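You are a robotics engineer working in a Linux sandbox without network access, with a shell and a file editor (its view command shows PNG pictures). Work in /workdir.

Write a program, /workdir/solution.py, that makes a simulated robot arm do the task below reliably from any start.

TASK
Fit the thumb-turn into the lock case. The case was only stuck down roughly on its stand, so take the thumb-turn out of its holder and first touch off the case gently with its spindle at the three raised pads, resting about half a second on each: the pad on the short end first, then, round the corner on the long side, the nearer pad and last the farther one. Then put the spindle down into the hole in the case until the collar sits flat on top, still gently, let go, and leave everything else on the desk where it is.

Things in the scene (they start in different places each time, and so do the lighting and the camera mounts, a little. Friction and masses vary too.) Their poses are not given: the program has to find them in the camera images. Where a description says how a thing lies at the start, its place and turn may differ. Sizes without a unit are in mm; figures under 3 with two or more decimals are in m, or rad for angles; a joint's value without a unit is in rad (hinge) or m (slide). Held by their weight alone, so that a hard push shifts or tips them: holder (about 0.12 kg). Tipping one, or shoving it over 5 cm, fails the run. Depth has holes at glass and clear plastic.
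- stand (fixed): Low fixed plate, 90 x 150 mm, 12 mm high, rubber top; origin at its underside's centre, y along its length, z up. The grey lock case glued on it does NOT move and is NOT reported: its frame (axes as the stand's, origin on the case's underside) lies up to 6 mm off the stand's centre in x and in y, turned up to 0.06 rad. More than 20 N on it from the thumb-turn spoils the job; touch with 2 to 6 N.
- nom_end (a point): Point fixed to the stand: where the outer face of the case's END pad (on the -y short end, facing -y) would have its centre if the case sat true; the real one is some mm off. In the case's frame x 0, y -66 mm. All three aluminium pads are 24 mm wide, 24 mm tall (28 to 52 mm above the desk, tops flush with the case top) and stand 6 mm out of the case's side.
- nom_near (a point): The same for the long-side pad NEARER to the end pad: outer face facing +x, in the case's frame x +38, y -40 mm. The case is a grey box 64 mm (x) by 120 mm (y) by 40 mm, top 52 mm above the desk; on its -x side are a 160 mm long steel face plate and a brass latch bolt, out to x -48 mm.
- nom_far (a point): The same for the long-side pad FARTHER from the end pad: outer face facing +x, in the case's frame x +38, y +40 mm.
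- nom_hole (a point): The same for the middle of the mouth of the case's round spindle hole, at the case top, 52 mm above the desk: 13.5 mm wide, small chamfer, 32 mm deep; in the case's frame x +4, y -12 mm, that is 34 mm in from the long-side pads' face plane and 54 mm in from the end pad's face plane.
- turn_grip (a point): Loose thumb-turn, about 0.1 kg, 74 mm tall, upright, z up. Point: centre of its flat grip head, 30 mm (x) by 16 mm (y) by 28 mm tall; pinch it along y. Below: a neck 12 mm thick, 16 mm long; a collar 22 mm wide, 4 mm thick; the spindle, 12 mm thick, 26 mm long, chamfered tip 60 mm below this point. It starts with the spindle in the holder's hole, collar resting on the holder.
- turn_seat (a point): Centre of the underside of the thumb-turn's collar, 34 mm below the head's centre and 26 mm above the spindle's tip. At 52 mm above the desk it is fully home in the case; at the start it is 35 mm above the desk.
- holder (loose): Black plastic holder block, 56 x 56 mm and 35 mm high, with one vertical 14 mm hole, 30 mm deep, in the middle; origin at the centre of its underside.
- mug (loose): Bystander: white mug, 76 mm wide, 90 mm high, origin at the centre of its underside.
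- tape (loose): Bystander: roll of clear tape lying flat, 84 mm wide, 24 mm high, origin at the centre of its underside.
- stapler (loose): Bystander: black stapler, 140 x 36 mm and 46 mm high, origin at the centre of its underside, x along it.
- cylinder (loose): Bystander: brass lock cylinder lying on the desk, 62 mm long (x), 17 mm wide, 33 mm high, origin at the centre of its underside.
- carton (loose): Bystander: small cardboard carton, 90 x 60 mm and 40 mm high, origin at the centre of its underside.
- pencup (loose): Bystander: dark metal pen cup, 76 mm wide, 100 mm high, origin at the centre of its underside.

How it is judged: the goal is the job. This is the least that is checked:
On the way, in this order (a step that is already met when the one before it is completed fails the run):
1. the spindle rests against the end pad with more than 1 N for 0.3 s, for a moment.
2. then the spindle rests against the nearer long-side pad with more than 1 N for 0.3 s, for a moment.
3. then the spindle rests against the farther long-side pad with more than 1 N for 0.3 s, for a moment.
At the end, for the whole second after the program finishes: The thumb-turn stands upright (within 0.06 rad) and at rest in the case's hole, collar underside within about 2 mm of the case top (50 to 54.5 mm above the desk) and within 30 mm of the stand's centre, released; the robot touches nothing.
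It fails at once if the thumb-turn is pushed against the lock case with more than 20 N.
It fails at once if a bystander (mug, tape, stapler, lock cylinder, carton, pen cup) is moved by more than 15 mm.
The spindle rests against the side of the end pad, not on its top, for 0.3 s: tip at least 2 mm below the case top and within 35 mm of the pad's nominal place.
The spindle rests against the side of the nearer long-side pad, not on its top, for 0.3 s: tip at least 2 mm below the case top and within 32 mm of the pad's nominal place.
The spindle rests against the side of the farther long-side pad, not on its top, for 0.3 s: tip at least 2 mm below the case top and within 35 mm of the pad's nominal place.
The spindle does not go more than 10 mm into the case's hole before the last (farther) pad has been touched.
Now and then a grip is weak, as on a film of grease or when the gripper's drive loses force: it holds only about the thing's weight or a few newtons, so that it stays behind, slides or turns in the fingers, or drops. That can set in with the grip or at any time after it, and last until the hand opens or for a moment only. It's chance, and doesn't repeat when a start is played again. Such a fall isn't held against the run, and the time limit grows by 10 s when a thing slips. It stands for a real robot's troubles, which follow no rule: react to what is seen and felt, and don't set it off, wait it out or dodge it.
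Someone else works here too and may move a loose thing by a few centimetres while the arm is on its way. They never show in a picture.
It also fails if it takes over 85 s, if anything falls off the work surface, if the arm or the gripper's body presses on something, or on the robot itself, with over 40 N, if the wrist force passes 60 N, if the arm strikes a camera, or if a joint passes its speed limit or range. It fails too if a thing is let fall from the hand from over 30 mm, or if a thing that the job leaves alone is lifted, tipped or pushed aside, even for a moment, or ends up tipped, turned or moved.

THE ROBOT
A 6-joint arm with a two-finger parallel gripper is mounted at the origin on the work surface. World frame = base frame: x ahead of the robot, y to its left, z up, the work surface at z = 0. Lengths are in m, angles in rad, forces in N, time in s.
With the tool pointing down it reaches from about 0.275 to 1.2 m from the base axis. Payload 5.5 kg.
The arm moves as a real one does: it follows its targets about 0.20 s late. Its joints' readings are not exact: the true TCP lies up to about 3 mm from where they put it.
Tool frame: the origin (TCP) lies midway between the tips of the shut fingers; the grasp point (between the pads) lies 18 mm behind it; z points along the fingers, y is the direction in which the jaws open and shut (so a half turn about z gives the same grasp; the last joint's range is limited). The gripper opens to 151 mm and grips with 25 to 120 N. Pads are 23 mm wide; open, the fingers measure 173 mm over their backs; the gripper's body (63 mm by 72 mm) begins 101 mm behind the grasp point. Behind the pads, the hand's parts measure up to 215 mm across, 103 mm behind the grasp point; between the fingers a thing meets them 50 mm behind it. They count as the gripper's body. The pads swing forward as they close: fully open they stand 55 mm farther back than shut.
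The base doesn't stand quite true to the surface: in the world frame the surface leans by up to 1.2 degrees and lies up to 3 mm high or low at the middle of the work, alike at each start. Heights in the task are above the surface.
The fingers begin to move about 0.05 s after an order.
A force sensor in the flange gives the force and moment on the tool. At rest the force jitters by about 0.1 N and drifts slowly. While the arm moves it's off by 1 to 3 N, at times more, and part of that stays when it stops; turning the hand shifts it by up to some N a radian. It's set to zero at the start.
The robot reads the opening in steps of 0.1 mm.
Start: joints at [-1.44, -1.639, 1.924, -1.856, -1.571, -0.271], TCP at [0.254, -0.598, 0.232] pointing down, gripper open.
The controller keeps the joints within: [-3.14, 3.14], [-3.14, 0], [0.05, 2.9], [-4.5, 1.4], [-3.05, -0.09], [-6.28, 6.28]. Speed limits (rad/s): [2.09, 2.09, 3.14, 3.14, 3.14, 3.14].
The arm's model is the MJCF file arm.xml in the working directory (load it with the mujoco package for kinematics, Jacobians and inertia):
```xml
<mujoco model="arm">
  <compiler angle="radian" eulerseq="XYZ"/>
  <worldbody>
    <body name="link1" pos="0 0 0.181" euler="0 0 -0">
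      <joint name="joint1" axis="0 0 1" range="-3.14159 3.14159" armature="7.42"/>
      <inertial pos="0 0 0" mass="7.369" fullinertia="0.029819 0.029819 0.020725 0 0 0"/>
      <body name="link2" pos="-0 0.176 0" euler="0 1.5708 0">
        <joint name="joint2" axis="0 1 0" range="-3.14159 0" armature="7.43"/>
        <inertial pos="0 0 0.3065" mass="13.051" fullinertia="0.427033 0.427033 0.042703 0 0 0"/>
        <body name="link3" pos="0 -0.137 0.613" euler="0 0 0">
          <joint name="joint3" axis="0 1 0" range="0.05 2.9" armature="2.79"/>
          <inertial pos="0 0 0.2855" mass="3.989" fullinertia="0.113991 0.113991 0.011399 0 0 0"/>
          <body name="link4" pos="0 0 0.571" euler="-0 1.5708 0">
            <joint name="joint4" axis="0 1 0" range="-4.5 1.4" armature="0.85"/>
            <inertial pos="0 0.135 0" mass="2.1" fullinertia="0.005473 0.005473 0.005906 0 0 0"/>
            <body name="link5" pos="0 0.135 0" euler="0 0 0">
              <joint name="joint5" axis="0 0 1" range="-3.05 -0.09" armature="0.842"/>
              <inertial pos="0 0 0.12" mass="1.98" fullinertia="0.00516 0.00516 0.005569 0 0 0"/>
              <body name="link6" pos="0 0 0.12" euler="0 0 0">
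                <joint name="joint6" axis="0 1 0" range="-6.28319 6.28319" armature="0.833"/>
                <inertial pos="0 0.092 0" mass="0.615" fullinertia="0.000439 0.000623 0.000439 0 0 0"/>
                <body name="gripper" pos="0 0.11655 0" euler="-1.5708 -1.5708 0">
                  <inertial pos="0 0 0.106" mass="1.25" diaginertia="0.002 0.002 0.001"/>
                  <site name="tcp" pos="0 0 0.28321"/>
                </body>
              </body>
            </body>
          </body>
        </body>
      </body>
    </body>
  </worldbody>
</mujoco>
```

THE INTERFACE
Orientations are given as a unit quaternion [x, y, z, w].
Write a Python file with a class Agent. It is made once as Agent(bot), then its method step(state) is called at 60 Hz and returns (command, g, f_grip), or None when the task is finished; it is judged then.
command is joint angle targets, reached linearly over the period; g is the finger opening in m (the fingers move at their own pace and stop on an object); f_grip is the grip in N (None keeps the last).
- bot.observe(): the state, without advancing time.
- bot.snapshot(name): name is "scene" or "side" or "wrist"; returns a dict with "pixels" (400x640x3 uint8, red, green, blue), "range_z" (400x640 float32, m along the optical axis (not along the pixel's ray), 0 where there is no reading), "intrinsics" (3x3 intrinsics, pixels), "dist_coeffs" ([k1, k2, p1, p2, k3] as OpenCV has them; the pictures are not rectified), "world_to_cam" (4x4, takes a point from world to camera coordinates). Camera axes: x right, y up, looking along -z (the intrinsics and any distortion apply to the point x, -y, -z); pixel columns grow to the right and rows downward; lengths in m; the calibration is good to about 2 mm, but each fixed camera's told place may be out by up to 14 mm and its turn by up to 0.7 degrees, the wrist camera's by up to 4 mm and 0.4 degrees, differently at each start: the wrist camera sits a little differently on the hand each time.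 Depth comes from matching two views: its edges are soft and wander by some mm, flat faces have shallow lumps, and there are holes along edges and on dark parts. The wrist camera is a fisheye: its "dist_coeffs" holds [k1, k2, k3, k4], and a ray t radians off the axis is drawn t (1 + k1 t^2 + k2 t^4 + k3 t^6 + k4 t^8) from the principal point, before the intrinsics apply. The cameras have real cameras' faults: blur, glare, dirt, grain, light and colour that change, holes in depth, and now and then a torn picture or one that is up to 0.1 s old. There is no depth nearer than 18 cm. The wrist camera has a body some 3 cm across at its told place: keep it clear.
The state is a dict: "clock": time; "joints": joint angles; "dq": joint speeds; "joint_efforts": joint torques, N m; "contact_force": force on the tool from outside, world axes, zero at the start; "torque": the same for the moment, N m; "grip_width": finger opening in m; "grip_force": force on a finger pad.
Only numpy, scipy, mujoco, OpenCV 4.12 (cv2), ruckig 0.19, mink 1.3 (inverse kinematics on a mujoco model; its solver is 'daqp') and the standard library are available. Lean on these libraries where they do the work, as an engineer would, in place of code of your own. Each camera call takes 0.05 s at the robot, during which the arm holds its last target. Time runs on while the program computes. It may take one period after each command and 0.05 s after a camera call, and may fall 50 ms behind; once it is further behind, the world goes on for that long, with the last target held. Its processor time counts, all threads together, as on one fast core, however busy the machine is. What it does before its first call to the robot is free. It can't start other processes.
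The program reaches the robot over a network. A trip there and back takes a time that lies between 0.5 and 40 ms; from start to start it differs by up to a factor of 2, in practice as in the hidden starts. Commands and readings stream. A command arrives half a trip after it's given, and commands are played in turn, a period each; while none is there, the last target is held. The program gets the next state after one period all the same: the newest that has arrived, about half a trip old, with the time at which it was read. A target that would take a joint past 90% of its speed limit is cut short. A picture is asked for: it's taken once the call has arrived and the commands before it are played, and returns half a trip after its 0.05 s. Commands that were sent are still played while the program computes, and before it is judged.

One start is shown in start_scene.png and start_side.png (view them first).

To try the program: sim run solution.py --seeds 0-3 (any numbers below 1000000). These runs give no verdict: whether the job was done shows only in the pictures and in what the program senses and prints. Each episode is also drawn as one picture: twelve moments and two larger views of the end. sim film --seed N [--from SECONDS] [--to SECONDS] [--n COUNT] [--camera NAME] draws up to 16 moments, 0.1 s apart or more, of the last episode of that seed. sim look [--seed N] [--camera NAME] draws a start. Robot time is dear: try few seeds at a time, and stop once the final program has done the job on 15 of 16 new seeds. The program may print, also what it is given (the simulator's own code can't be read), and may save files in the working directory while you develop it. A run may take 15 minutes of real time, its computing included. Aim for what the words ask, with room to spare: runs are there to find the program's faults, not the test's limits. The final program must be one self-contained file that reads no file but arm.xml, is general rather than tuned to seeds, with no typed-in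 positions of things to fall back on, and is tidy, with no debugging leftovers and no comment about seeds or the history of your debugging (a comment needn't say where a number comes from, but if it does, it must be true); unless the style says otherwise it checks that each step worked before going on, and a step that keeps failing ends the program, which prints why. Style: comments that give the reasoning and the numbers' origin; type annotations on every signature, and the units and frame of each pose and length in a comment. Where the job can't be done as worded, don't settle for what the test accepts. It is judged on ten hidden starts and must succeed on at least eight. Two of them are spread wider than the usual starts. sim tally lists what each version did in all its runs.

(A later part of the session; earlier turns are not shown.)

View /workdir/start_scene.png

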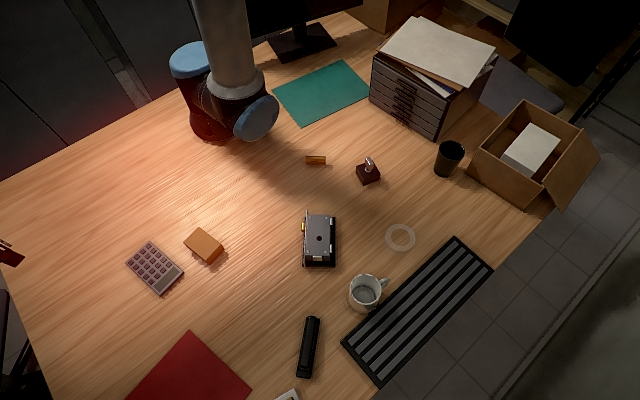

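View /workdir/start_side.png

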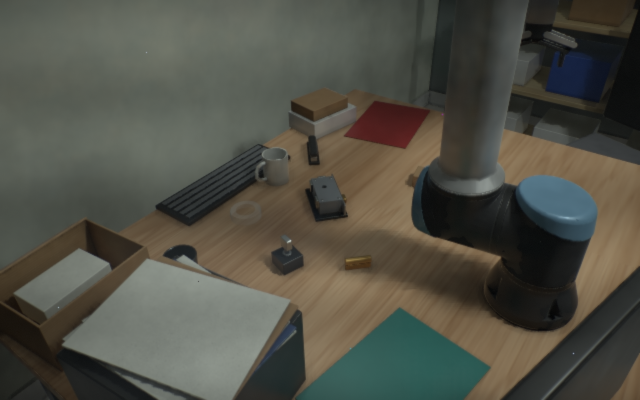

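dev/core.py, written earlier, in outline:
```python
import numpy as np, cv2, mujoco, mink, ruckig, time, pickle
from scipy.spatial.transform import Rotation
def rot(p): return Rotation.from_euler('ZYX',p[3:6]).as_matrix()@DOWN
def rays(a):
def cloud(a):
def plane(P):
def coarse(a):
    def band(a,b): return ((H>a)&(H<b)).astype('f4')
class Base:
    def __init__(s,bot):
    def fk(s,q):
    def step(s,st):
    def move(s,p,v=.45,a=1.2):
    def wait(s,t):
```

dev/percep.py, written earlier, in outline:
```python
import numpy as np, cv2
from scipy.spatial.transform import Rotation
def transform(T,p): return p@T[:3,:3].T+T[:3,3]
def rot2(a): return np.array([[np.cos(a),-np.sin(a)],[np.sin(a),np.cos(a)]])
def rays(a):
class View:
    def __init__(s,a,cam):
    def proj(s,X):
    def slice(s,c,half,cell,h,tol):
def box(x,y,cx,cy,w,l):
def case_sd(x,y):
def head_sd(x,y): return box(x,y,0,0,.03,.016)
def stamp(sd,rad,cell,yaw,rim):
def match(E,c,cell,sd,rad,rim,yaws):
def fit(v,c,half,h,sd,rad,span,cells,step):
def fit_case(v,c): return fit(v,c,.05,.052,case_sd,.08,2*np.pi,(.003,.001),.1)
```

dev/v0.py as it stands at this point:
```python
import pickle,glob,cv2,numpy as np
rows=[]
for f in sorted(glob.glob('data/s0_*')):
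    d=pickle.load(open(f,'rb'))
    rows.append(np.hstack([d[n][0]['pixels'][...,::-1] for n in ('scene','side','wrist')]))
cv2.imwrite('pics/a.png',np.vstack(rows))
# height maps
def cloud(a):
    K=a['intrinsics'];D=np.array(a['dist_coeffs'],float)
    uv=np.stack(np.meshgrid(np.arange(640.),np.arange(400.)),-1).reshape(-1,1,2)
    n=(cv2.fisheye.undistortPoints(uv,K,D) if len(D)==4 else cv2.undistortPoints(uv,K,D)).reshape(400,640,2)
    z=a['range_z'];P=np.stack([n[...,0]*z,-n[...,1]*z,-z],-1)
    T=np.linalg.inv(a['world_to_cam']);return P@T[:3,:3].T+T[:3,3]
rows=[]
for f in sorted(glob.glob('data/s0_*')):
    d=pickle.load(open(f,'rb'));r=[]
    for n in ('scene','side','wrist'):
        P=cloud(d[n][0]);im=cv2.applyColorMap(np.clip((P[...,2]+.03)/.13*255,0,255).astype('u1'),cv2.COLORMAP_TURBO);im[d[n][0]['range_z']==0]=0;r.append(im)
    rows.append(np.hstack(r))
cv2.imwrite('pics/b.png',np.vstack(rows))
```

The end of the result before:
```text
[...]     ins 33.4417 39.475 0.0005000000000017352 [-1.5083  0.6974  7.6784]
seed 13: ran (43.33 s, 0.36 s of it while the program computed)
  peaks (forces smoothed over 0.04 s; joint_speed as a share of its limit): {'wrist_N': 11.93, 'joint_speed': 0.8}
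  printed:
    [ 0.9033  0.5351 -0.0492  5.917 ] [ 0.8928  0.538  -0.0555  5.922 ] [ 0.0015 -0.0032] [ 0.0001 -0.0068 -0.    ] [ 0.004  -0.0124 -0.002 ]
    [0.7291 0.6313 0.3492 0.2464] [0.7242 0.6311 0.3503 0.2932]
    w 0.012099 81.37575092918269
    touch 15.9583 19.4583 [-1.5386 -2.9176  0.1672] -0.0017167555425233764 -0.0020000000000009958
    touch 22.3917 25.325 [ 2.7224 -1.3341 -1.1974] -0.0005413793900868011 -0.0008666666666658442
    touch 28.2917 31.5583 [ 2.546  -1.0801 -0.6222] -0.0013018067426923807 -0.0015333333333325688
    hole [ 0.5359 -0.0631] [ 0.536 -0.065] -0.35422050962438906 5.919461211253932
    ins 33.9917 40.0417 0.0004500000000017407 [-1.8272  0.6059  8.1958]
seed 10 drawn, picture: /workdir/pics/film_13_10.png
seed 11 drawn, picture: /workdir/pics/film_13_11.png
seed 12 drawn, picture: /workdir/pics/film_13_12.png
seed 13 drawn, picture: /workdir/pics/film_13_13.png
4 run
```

```bash
cd /workdir; cat > dev/plot.py <<'E'
import numpy as np,cv2
def plot(t,Y,labels,w=1800,h=200):
    out=[]
    for y,l in zip(Y,labels):
        y=np.atleast_2d(y.T).T;im=np.full((h,w,3),255,'u1');lo,hi=y.min(),y.max()+1e-9
        X=lambda t_:(t_-t[0])/(t[-1]-t[0])*(w-1)
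        for s in np.arange(np.ceil(t[0]),t[-1]):
            cv2.line(im,(int(X(s)),0),(int(X(s)),h),(225,225,225));cv2.putText(im,'%d'%s,(int(X(s)),h-3),0,.35,(0,0,0))
        for k,c in zip(range(y.shape[1]),[(0,0,255),(0,160,0),(255,0,0)]):
            cv2.polylines(im,[np.c_[X(t),(hi-y[:,k])/(hi-lo)*(h-20)+5].astype('i4')],False,c)
        cv2.putText(im,f'{l} {lo:.3f}..{hi:.3f}',(5,15),0,.5,(0,0,0));im[-1]=0;out.append(im)
    return np.vstack(out)
E
cat > dev/v4.py <<'E'
import sys;sys.path.insert(0,'dev')
from core import *
from plot import plot
import glob
F=sorted(glob.glob('data/s2_*'));o=[];rows=[]
for f in F:
    D=pickle.load(open(f,'rb'));L=np.array(D['log']);L=L[L[:,0]>11]
    print(f,L[-1,0])
    o.append(plot(L[:,0],[L[:,7:10],L[:,10:13],np.c_[L[:,13]*2000,L[:,14]]],['F','M','w,g'],h=150))
    r=[]
    for a in [a for a in D['shots'] if a['tag']=='in'][1:]:
        im=cv2.applyColorMap(np.clip((a['range_z']-.19)/.11*255,0,255).astype('u1'),cv2.COLORMAP_TURBO);im[a['range_z']==0]=0
        r.append(cv2.resize(np.hstack([a['pixels'][160:260,325:385,::-1],im[160:260,325:385]]),None,fx=2.6,fy=2.6,interpolation=0))
    rows.append(np.hstack(r))
cv2.imwrite('pics/a.png',np.vstack(o));cv2.imwrite('pics/b.png',np.vstack(rows))
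E
python dev/v4.py
```

View /workdir/pics/a.png

View /workdir/pics/b.png

View /workdir/pics/film_13_11.png

```text
data/s2_1799213160.061.pkl 41.5167
data/s2_1799213160.897.pkl 41.5667
data/s2_1799213161.709.pkl 41.9417
data/s2_1799213162.215.pkl 41.375
```

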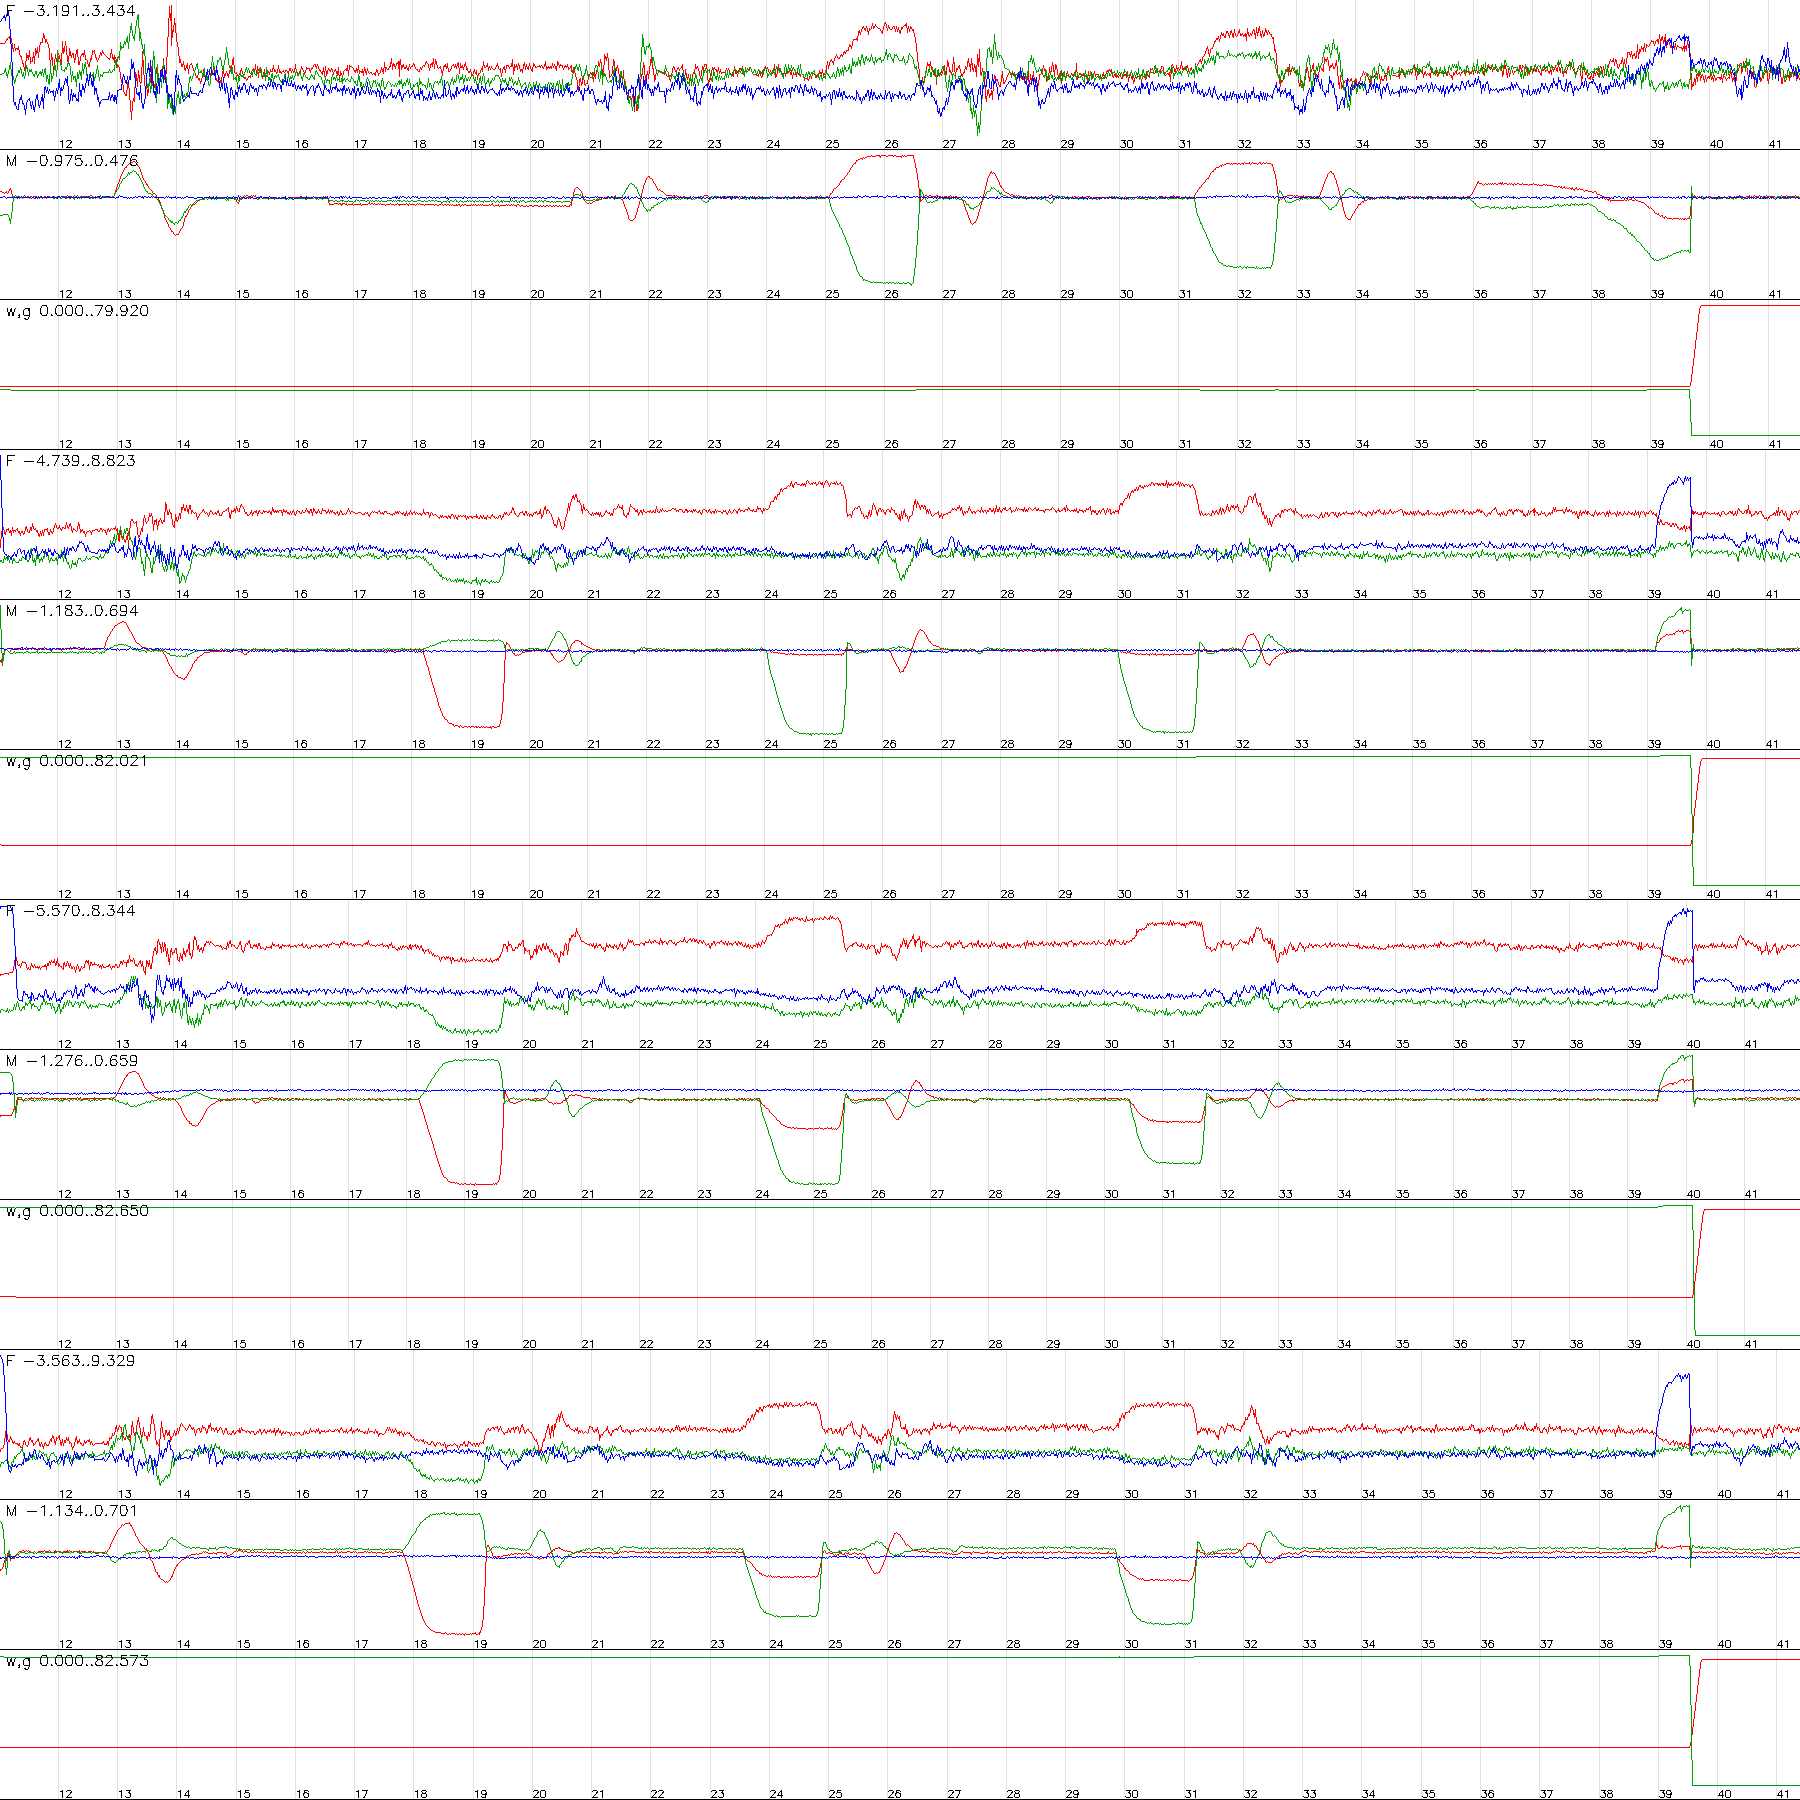

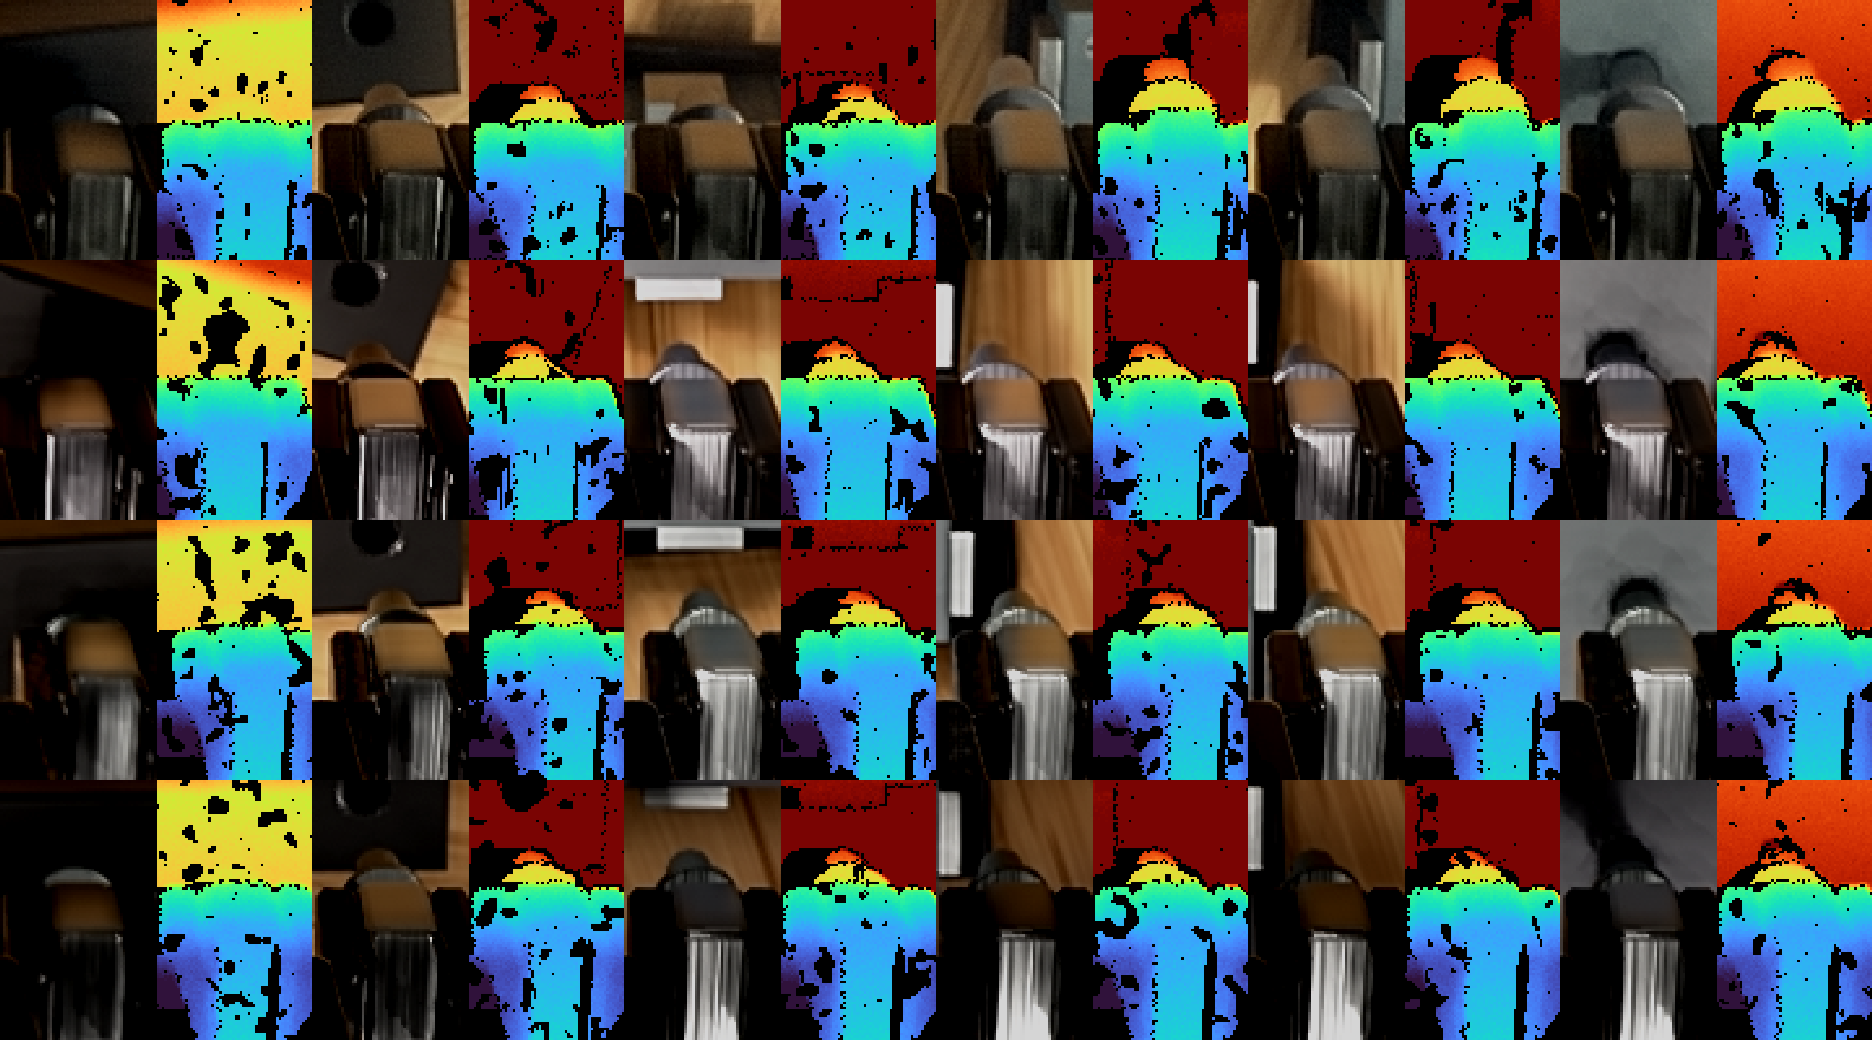

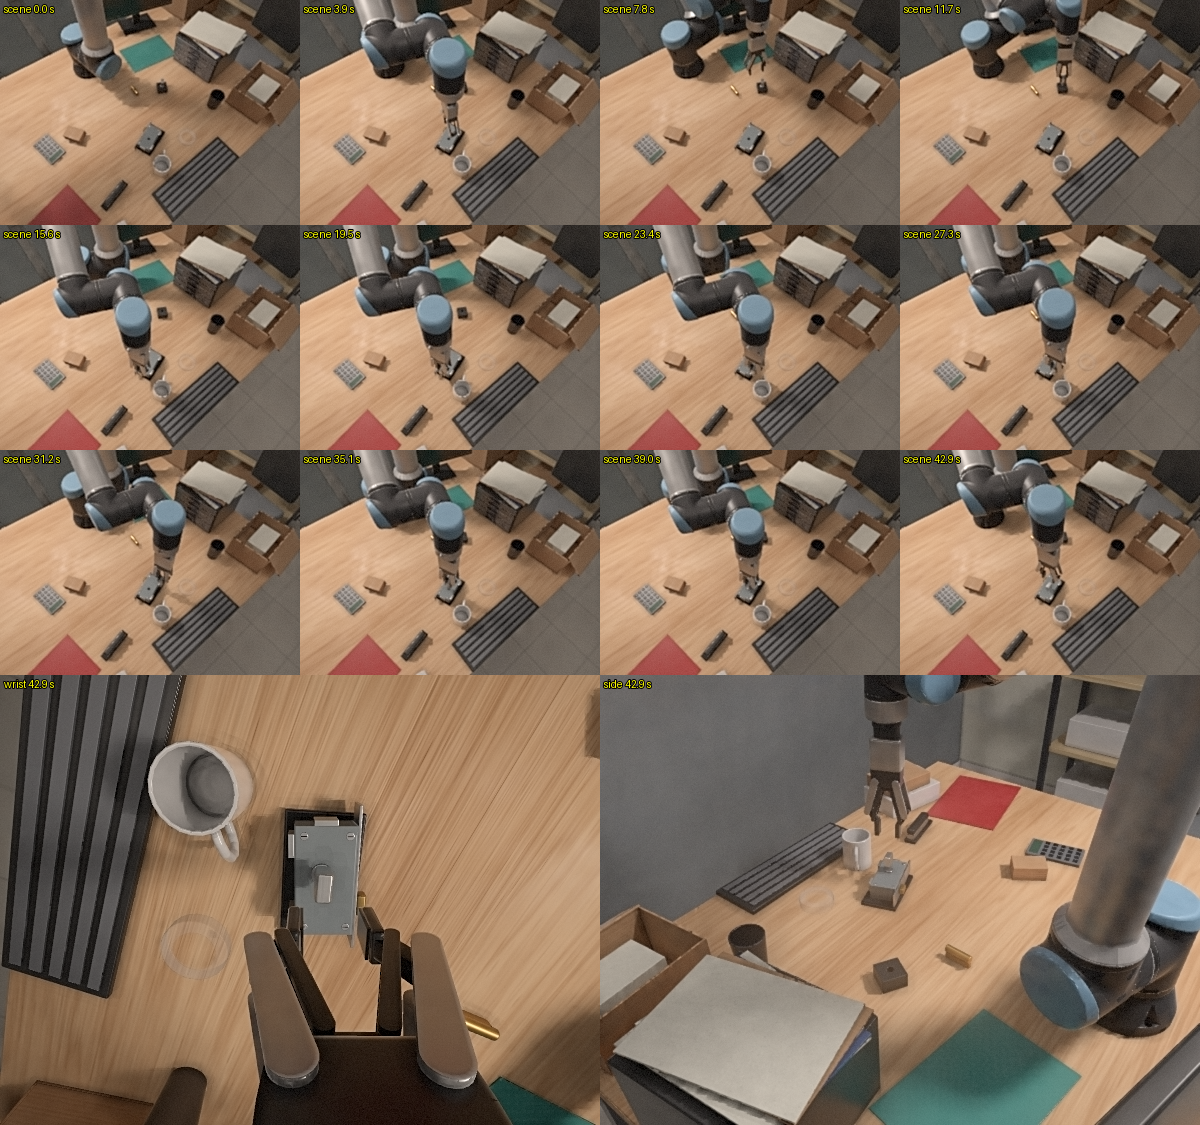

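```bash
cd /workdir; cat > dev/v5.py <<'E'
import sys;sys.path.insert(0,'dev')
from core import *
from percep import *
import glob
from scipy.optimize import least_squares
np.set_printoptions(precision=4,suppress=True,linewidth=200)
rows=[]
for f in sorted(glob.glob('data/s1_*')):
    S=pickle.load(open(f,'rb'))['shots'];r=[]
    for a in [S[12]]+[a for a in S if a['tag']=='g']:
        P=transform(np.linalg.inv(a['T']),cloud(a).reshape(-1,3));P=P[(P[:,2]<.015)&(abs(P[:,0])<.04)&(abs(P[:,1])<.08)]
        im=np.full((300,480,3),255,'u1')
        for p in P:
            cv2.circle(im,(int(170+p[1]*3000),int(240+p[2]*3000)),1,(0,0,0));cv2.circle(im,(int(380+p[0]*3000),int(240+p[2]*3000)),1,(255,0,0))
        im[::30]=200;im[:,20::30]=200;im[240]=(0,0,255);im[:,[170,380]]=(0,0,255);r.append(im)
        print('w %.4f'%a['w'],len(P),np.percentile(P[:,2],[95,98,99.5]),end=' | ')
    print();rows.append(np.hstack(r))
cv2.imwrite('pics/a.png',np.vstack(rows))
def sdf(p):
    x,y,z=p.T;r=np.hypot(x,y)
    def b(*q):
        q=np.array(q);return np.sqrt((np.maximum(q,0)**2).sum(0))+np.minimum(q.max(0),0)
    return np.minimum.reduce([b(abs(x)-.015,abs(y)-.008,abs(z)-.014),b(r-.006,abs(z-.03)-.03),b(r-.011,abs(z-.032)-.002)])
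for f in sorted(glob.glob('data/s2_*')):
    D=pickle.load(open(f,'rb'));L=np.array(D['log']);print(f)
    for t0,t1 in((17,19.2),(23.2,25),(29.3,31)):
        k=(L[:,0]>t0)&(L[:,0]<t1);F=L[k,7:9]-L[k,7:9][:20].mean(0);M=L[k,10:12]-L[k,10:12][:20].mean(0);G=np.c_[-M[:,1],M[:,0]]
        print(' lever',(G*G).sum()/(G*F).sum(),end='')
    print()
    for a in [a for a in D['shots'] if a['tag']=='in'][1:]:
        P=transform(np.linalg.inv(a['T']),cloud(a).reshape(-1,3));P=P[(P[:,2]<.05)&(abs(P[:,0])<.03)&(abs(P[:,1])<.012)]
        Q=P[(P[:,2]>.005)&(P[:,2]<.03)];y0=np.median(Q[:,1]);P=P[abs(P[:,1]-y0)<.005]
        fn=lambda v:sdf(transform(np.eye(4),P-[v[0],y0,v[1]])@Rotation.from_euler('y',v[2]).as_matrix())
        r=least_squares(fn,[0,-.015,0],loss='cauchy',f_scale=.0007,x_scale=[1,1,30])
        print(len(P),r.x,'tipx %.4f'%(r.x[0]+.06*np.sin(r.x[2])),'inl %.2f'%(abs(r.fun)<.001).mean())
E
python dev/v5.py
```

View /workdir/pics/a.png

```text
w 0.0601 2268 [-0.0108 -0.0066  0.003 ] | w 0.0400 2273 [-0.0082 -0.0045  0.0043] | w 0.0160 2267 [-0.0064 -0.0023  0.0067] | w 0.0000 2429 [-0.0064 -0.003   0.0025] | 
w 0.0601 2463 [-0.0118 -0.0079  0.0044] | w 0.0400 2385 [-0.0096 -0.0058  0.004 ] | w 0.0160 2642 [-0.0082 -0.0041  0.0056] | w 0.0000 2711 [-0.0076 -0.0045  0.0002] | 
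w 0.0601 2259 [-0.0128 -0.0087  0.0023] | w 0.0400 2079 [-0.0101 -0.0061  0.0041] | w 0.0160 2416 [-0.0094 -0.006   0.0054] | w 0.0000 2571 [-0.0086 -0.0051  0.0033] | 
w 0.0601 2240 [-0.0082 -0.0037  0.0052] | w 0.0400 2196 [-0.0065 -0.0028  0.0049] | w 0.0160 2534 [-0.006  -0.001   0.0056] | w 0.0000 2688 [-0.0049 -0.0009  0.0043] | 
w 0.0601 2354 [-0.0142 -0.0095  0.005 ] | w 0.0400 2220 [-0.0116 -0.0078  0.0044] | w 0.0160 2413 [-0.011  -0.008  -0.0008] | w 0.0000 2413 [-0.0125 -0.0083  0.0011] | 
data/s2_1799213160.061.pkl
 lever -0.3973715186343517 lever -0.4421862729842418 lever -0.3350201006477456
1907 [-0.0042 -0.0138  0.0506] tipx -0.0011 inl 0.60
1318 [-0.0042 -0.0138  0.009 ] tipx -0.0036 inl 0.89
1330 [-0.0038 -0.0138  0.0161] tipx -0.0029 inl 0.88
1471 [-0.0032 -0.0119  0.1142] tipx 0.0037 inl 0.91
1445 [-0.0032 -0.0118  0.1152] tipx 0.0037 inl 0.92
1833 [-0.003  -0.0115  0.135 ] tipx 0.0051 inl 0.68
data/s2_1799213160.897.pkl
 lever 0.4057568506513085 lever 0.4123115389505882 lever 0.4335784378382406
1620 [-0.0037 -0.0136  0.0343] tipx -0.0017 inl 0.63
1365 [-0.0039 -0.0136  0.013 ] tipx -0.0032 inl 0.89
1377 [-0.0039 -0.0136  0.0089] tipx -0.0034 inl 0.89
1372 [-0.0035 -0.0136  0.0079] tipx -0.0031 inl 0.91
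1380 [-0.0036 -0.0136  0.0043] tipx -0.0033 inl 0.89
1903 [-0.0035 -0.0135  0.0306] tipx -0.0017 inl 0.63
data/s2_1799213161.709.pkl
 lever 0.404223540538938 lever 0.47516071043727093 lever 0.4465835014290357
1688 [-0.0002 -0.0135  0.0926] tipx 0.0053 inl 0.46
1297 [-0.0006 -0.0137  0.0113] tipx 0.0000 inl 0.88
1344 [-0.001  -0.0136  0.0069] tipx -0.0006 inl 0.91
1345 [-0.0005 -0.0136  0.0073] tipx -0.0001 inl 0.88
1341 [-0.0003 -0.0137  0.0126] tipx 0.0005 inl 0.88
1797 [-0.0005 -0.0135  0.0413] tipx 0.0020 inl 0.64
data/s2_1799213162.215.pkl
 lever 0.42955474297754054 lever 0.3965793906255835 lever 0.4367917724686381
1688 [ 0.0003 -0.0135  0.0637] tipx 0.0042 inl 0.57
1246 [-0.0001 -0.0137 -0.0034] tipx -0.0003 inl 0.88
1242 [-0.0004 -0.0136 -0.0001] tipx -0.0004 inl 0.85
1281 [ 0.0002 -0.0136 -0.0037] tipx -0.0001 inl 0.84
1289 [ 0.0003 -0.0137 -0.0095] tipx -0.0003 inl 0.87
1717 [ 0.0001 -0.0136  0.0087] tipx 0.0006 inl 0.66
```

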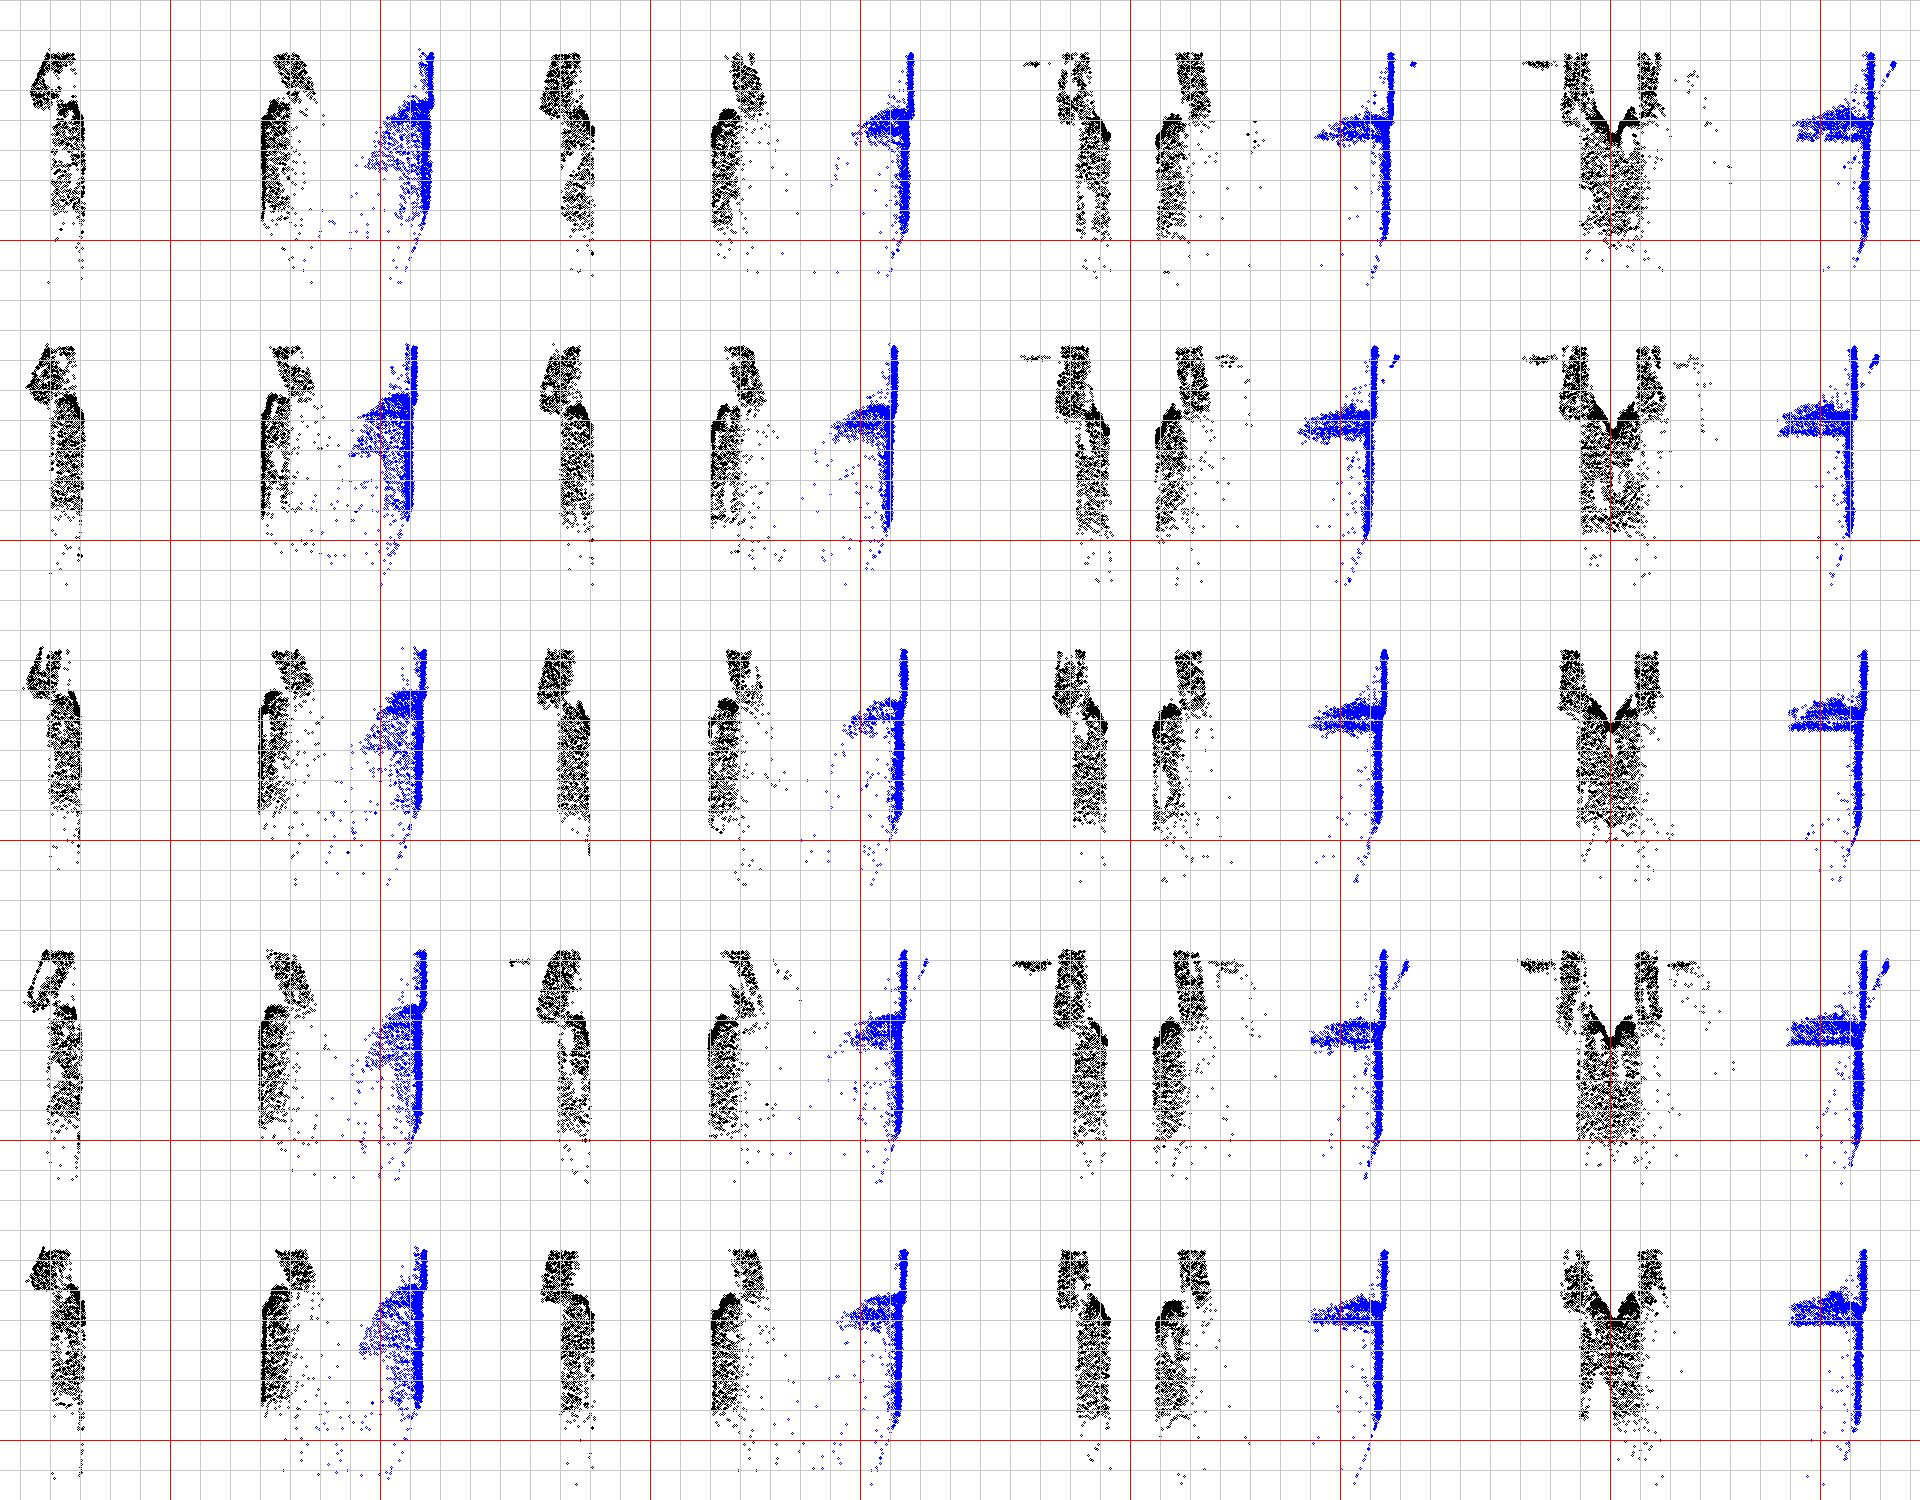

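Create /workdir/solution.py:
```python
"""Fit the thumb-turn into the lock case, touching off the case's three pads first.

1. A fixed camera finds the case and the holder to a few centimetres.
2. Two wrist views of the case, half a turn apart, give the case's pose, the
   desk's lean and the error of the wrist camera's mount.
3. The thumb-turn is picked, and measured in the fingers before every step.
4. The three touches give the hole's place; the spindle goes in under force control.
5. A thumb-turn that slipped or fell goes back to the holder for a fresh grip.

Shapes are recognised from depth alone, because the lighting varies widely.

Units are m, rad, s and N unless a comment says otherwise. Frames:
  base  the robot's base frame.
  desk  the base frame tilted and lifted so that the desk is z = 0.
  tool  origin at the TCP, z along the fingers, y along the pinch, camera on +x.
  case  the task's case frame, but with z measured from the desk.
  part  the thumb-turn: origin at the head's centre, z towards the spindle's tip,
        x along the head's 30 mm.
A "pose" is [x, y, z, yaw, pitch, roll] of the tool in the desk frame, pointing
straight down at zero angles. A "place" is [x, y, z, yaw] of a thing standing on
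the desk, in the desk frame, z being the desk's height as seen next to it.
A 4x4 matrix named a_b takes points from frame b to frame a.
"""

from collections.abc import Callable, Generator, Sequence
from typing import Any

import cv2
import mink
import mujoco
import numpy as np
import ruckig
from scipy.optimize import least_squares
from scipy.spatial.transform import Rotation

Array = np.ndarray
Steps = Generator[None, None, Any]  # a robot action; it yields once per control period
Outline = Callable[[Array, Array], Array]  # x, y in a thing's frame -> signed distance
Solid = Callable[[Array], Array]  # N x 3 points in a thing's frame -> signed distance

# Robot data, from the task description and arm.xml.
DT = 1 / 60
JOINT_SPEED = np.array([2.09, 2.09, 3.14, 3.14, 3.14, 3.14])  # rad/s
JOINT_LOW = np.array([-3.14, -3.14, 0.05, -4.5, -3.05, -6.28])
JOINT_HIGH = np.array([3.14, 0.0, 2.9, 1.4, -0.09, 6.28])
FULL_OPENING = 0.151
FINGER_SWING = 0.080  # radius of the arc that sets the pads about 55 mm back when fully open
SENSOR_BEHIND_TCP = 0.400  # link6's origin; the measured ratio of moment to force agrees
DOWN = np.diag([1.0, -1.0, -1.0])  # tool axes in the desk frame at zero angles
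UP = np.array([0.0, 0.0, 1.0])

# Sizes from the task description. Heights are above the desk.
CASE_TOP = 0.052
STAND_TOP = 0.012
HOLDER_TOP = 0.035
HOLE = np.array([0.004, -0.012])  # case frame
PADS = (  # name, centre of the outer face, outward normal; case frame, in touching order
    ("end", np.array([0.0, -0.066]), np.array([0.0, -1.0])),
    ("near", np.array([0.038, -0.040]), np.array([1.0, 0.0])),
    ("far", np.array([0.038, 0.040]), np.array([1.0, 0.0])),
)
HEAD_HALF = np.array([0.015, 0.008, 0.014])  # part frame
SEAT_Z, TIP_Z = 0.034, 0.060  # the collar's underside and the spindle's tip, part frame
SPINDLE_RADIUS = 0.006
SPINDLE_LENGTH = TIP_Z - SEAT_Z
HEAD_ABOVE_SEAT = SEAT_Z + HEAD_HALF[2]  # from the collar's underside to the head's top

# Choices.
GRIP_FORCE = 70.0  # ample for 1 N of weight, and keeps the part stiff in the fingers
GRIP_DEPTH = 0.014  # TCP past the head's centre: the pads cover the whole head
FINGER_GAP = 0.008  # on each side of the head on the way in and out
LOOK_OPENING = 0.060  # wide enough for the camera to get depth between the fingers
TOUCH_FORCE = 3.7  # near the middle of the 2 to 6 N asked for
TOUCH_DEPTH = 0.008  # tip below the case top; the fingertips then stay above a 90 mm mug
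STANDOFF = 0.008  # spindle to pad between touches; the collar is 5 mm wider and still clears
CARRY_GAP = 0.030  # tip above things in transit: the part can slide 28 mm before it falls
MAX_GRIPS = 6


class Failure(Exception):
    """The job cannot go on; the message says why."""


class Slipped(Exception):
    """The thumb-turn is still in the hand, but needs a fresh grip."""


class Dropped(Exception):
    """The thumb-turn has left the hand."""


class Bumped(Exception):
    """A guarded move met something."""


# ---------------------------------------------------------------------------- geometry


def frame(rotation: Array, origin: Sequence[float] | Array) -> Array:
    """The 4x4 matrix with this 3x3 rotation and origin."""
    matrix = np.eye(4)
    matrix[:3, :3], matrix[:3, 3] = rotation, origin
    return matrix


def transform(a_b: Array, points: Array) -> Array:
    """Points (... x 3) of frame b, in frame a."""
    return points @ a_b[:3, :3].T + a_b[:3, 3]


def localize(a_b: Array, points: Array) -> Array:
    """Points (... x 3) of frame a, in frame b."""
    return (points - a_b[:3, 3]) @ a_b[:3, :3]


def turn(yaw: float) -> Array:
    """The 2x2 rotation by yaw."""
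    return np.array([[np.cos(yaw), -np.sin(yaw)], [np.sin(yaw), np.cos(yaw)]])


def place_frame(place: Array) -> Array:
    """desk_thing for a place."""
    return frame(Rotation.from_euler("z", place[3]).as_matrix(), place[:3])


def pose_frame(pose: Array) -> Array:
    """desk_tool for a pose."""
    return frame(Rotation.from_euler("ZYX", pose[3:]).as_matrix() @ DOWN, pose[:3])


def nearest_yaw(yaw: float, near: float, period: float) -> float:
    """The equivalent of yaw closest to near that leaves the last joint within its range."""
    options = yaw + period * np.arange(-4, 5)
    options = options[np.abs(options) < 4.2]  # joint 6 is joint 1 less the yaw, within 6.28
    return float(options[np.abs(options - near).argmin()])


def frame_pose(desk_tool: Array, near_yaw: float) -> Array:
    """The pose of desk_tool, with its yaw unwrapped towards near_yaw."""
    yaw, pitch, roll = Rotation.from_matrix(desk_tool[:3, :3] @ DOWN).as_euler("ZYX")
    return np.r_[desk_tool[:3, 3], nearest_yaw(yaw, near_yaw, 2 * np.pi), pitch, roll]


def corner_distance(*excess: Array) -> Array:
    """Signed distance to a box or cylinder, from how far each coordinate exceeds its bound."""
    stack = np.array(excess)
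    return np.sqrt((np.maximum(stack, 0) ** 2).sum(0)) + np.minimum(stack.max(0), 0)


def box_distance(points: Array, low: Sequence[float], high: Sequence[float]) -> Array:
    """Signed distance from N x 3 points to the box between two corners, all in one frame."""
    return corner_distance(*np.maximum(np.array(low) - points, points - np.array(high)).T)


def part_solid(points: Array) -> Array:
    """Signed distance to the thumb-turn (head, neck with spindle, collar); part frame."""
    x, y, z = points.T
    radius = np.hypot(x, y)
    return np.minimum.reduce([
        corner_distance(abs(x) - HEAD_HALF[0], abs(y) - HEAD_HALF[1], abs(z) - HEAD_HALF[2]),
        corner_distance(radius - SPINDLE_RADIUS, abs(z - TIP_Z / 2) - TIP_Z / 2),
        corner_distance(radius - 0.011, abs(z - SEAT_Z + 0.002) - 0.002),
    ])


def holder_solid(points: Array) -> Array:
    """Signed distance to the holder block; holder frame."""
    return box_distance(points, (-0.028, -0.028, 0), (0.028, 0.028, HOLDER_TOP))


def case_solid(points: Array) -> Array:
    """Signed distance to a rough hull of the case and its stand; case frame."""
    return np.minimum.reduce([
        box_distance(points, (-0.032, -0.066, 0), (0.038, 0.060, CASE_TOP)),  # with the pads
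        box_distance(points, (-0.037, -0.080, 0), (-0.032, 0.080, CASE_TOP)),  # face plate
        box_distance(points, (-0.048, -0.035, 0), (-0.032, 0.035, CASE_TOP)),  # latch bolt
        box_distance(points, (-0.053, -0.083, 0), (0.053, 0.083, STAND_TOP)),  # 8 mm of play
    ])


def rectangle(x: Array, y: Array, width: float, length: float) -> Array:
    """Signed distance to a centred rectangle, width along x and length along y."""
    return np.maximum(abs(x) - width / 2, abs(y) - length / 2)


def case_outline(x: Array, y: Array) -> Array:
    """The case's top, case frame. The pads and the hole tell its ends apart."""
    top = np.minimum.reduce([
        rectangle(x, y, 0.064, 0.120),
        rectangle(x, y + 0.060, 0.024, 0.012),
        rectangle(x - 0.032, abs(y) - 0.040, 0.012, 0.024),
    ])
    return np.maximum(top, 0.007 - np.hypot(x - HOLE[0], y - HOLE[1]))


def head_outline(x: Array, y: Array) -> Array:
    """The top of the thumb-turn's head, part frame."""
    return rectangle(x, y, 2 * HEAD_HALF[0], 2 * HEAD_HALF[1])


def holder_outline(x: Array, y: Array) -> Array:
    """The holder's top, holder frame."""
    return rectangle(x, y, 0.056, 0.056)


def finger_setback(opening: float) -> float:
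    """How far the fingertips stand behind the TCP at this opening."""
    return FINGER_SWING - float(np.sqrt(FINGER_SWING**2 - (opening / 2) ** 2))


def hand_clearance(desk_tool: Array, opening: float, obstacles: Array) -> float:
    """Least distance from the hand to the desk and to N x 3 obstacle points (desk frame).

    The fingers' boxes were measured in wrist depth pictures; the body and camera
    follow the task description, and the wrist's box is a generous guess.
    """
    half, tip = opening / 2, -finger_setback(opening)
    boxes = np.array([  # opposite corners, tool frame
        [(-0.012, half, tip - 0.041), (0.012, half + 0.011, tip)],
        [(-0.012, -half - 0.011, tip - 0.041), (0.012, -half, tip)],
        [(-0.014, -half - 0.019, -0.125), (0.014, half + 0.019, tip - 0.040)],
        [(-0.022, -half - 0.033, -0.125), (0.022, half + 0.033, tip - 0.048)],
        [(-0.038, -0.040, -0.283), (0.038, 0.040, -0.119)],
        [(0.0, -0.045, -0.260), (0.122, 0.020, -0.202)],
        [(-0.070, -0.070, -0.470), (0.070, 0.070, -0.270)],
    ])
    lowest = (boxes * desk_tool[2, :3]).min(1).sum(1).min() + desk_tool[2, 3]
    local = localize(desk_tool, obstacles)
    local = local[np.hypot(local[:, 0], local[:, 1]) < 0.17]
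    return float(min(lowest, *(box_distance(local, *box).min(initial=1.0) for box in boxes)))


def thin_out(points: Array, cell: float) -> Array:
    """One point per cubic cell; cells with a single point are depth speckle and are dropped."""
    keys = np.floor(points / cell).astype(np.int64) @ np.array([1, 1 << 20, 1 << 40])
    _, first, count = np.unique(keys, return_index=True, return_counts=True)
    return points[first[count > 1]]


# -------------------------------------------------------------------------- perception


class Lens:
    """One camera's optics. Camera frame: x right, y up, looking along -z."""

    def __init__(self, shot: dict[str, Array]) -> None:
        self.matrix = np.asarray(shot["intrinsics"], float)
        self.coeffs = np.asarray(shot["dist_coeffs"], float)
        self.fisheye = len(self.coeffs) == 4
        rows, columns = shot["range_z"].shape
        pixels = np.dstack(np.meshgrid(np.arange(columns), np.arange(rows))).astype(float)
        undistort = cv2.fisheye.undistortPoints if self.fisheye else cv2.undistortPoints
        flat = undistort(pixels.reshape(-1, 1, 2), self.matrix, self.coeffs).reshape(pixels.shape)
        self.rays = np.dstack([flat[..., 0], -flat[..., 1], -np.ones((rows, columns))])

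    def project(self, points: Array) -> Array:
        """Pixels of camera-frame points.

        OpenCV's projectPoints also builds Jacobians, which is slow on whole grids.
        The fixed cameras' tangential terms amount to under a pixel and are left out.
        """
        flat = points[..., :2] * [1, -1] / np.maximum(-points[..., 2:], 1e-3)
        radius = np.linalg.norm(flat, axis=-1, keepdims=True) + 1e-9
        if self.fisheye:
            angle = np.arctan(radius)
            scale = angle / radius * np.polyval([*self.coeffs[::-1], 1], angle**2)
        else:  # the polynomial is only valid inside the field of view, hence the cap
            scale = np.polyval([*self.coeffs[[4, 1, 0]], 1], np.minimum(radius, 1.2) ** 2)
        return (flat * scale * np.diag(self.matrix)[:2] + self.matrix[:2, 2]).astype(np.float32)


class View:
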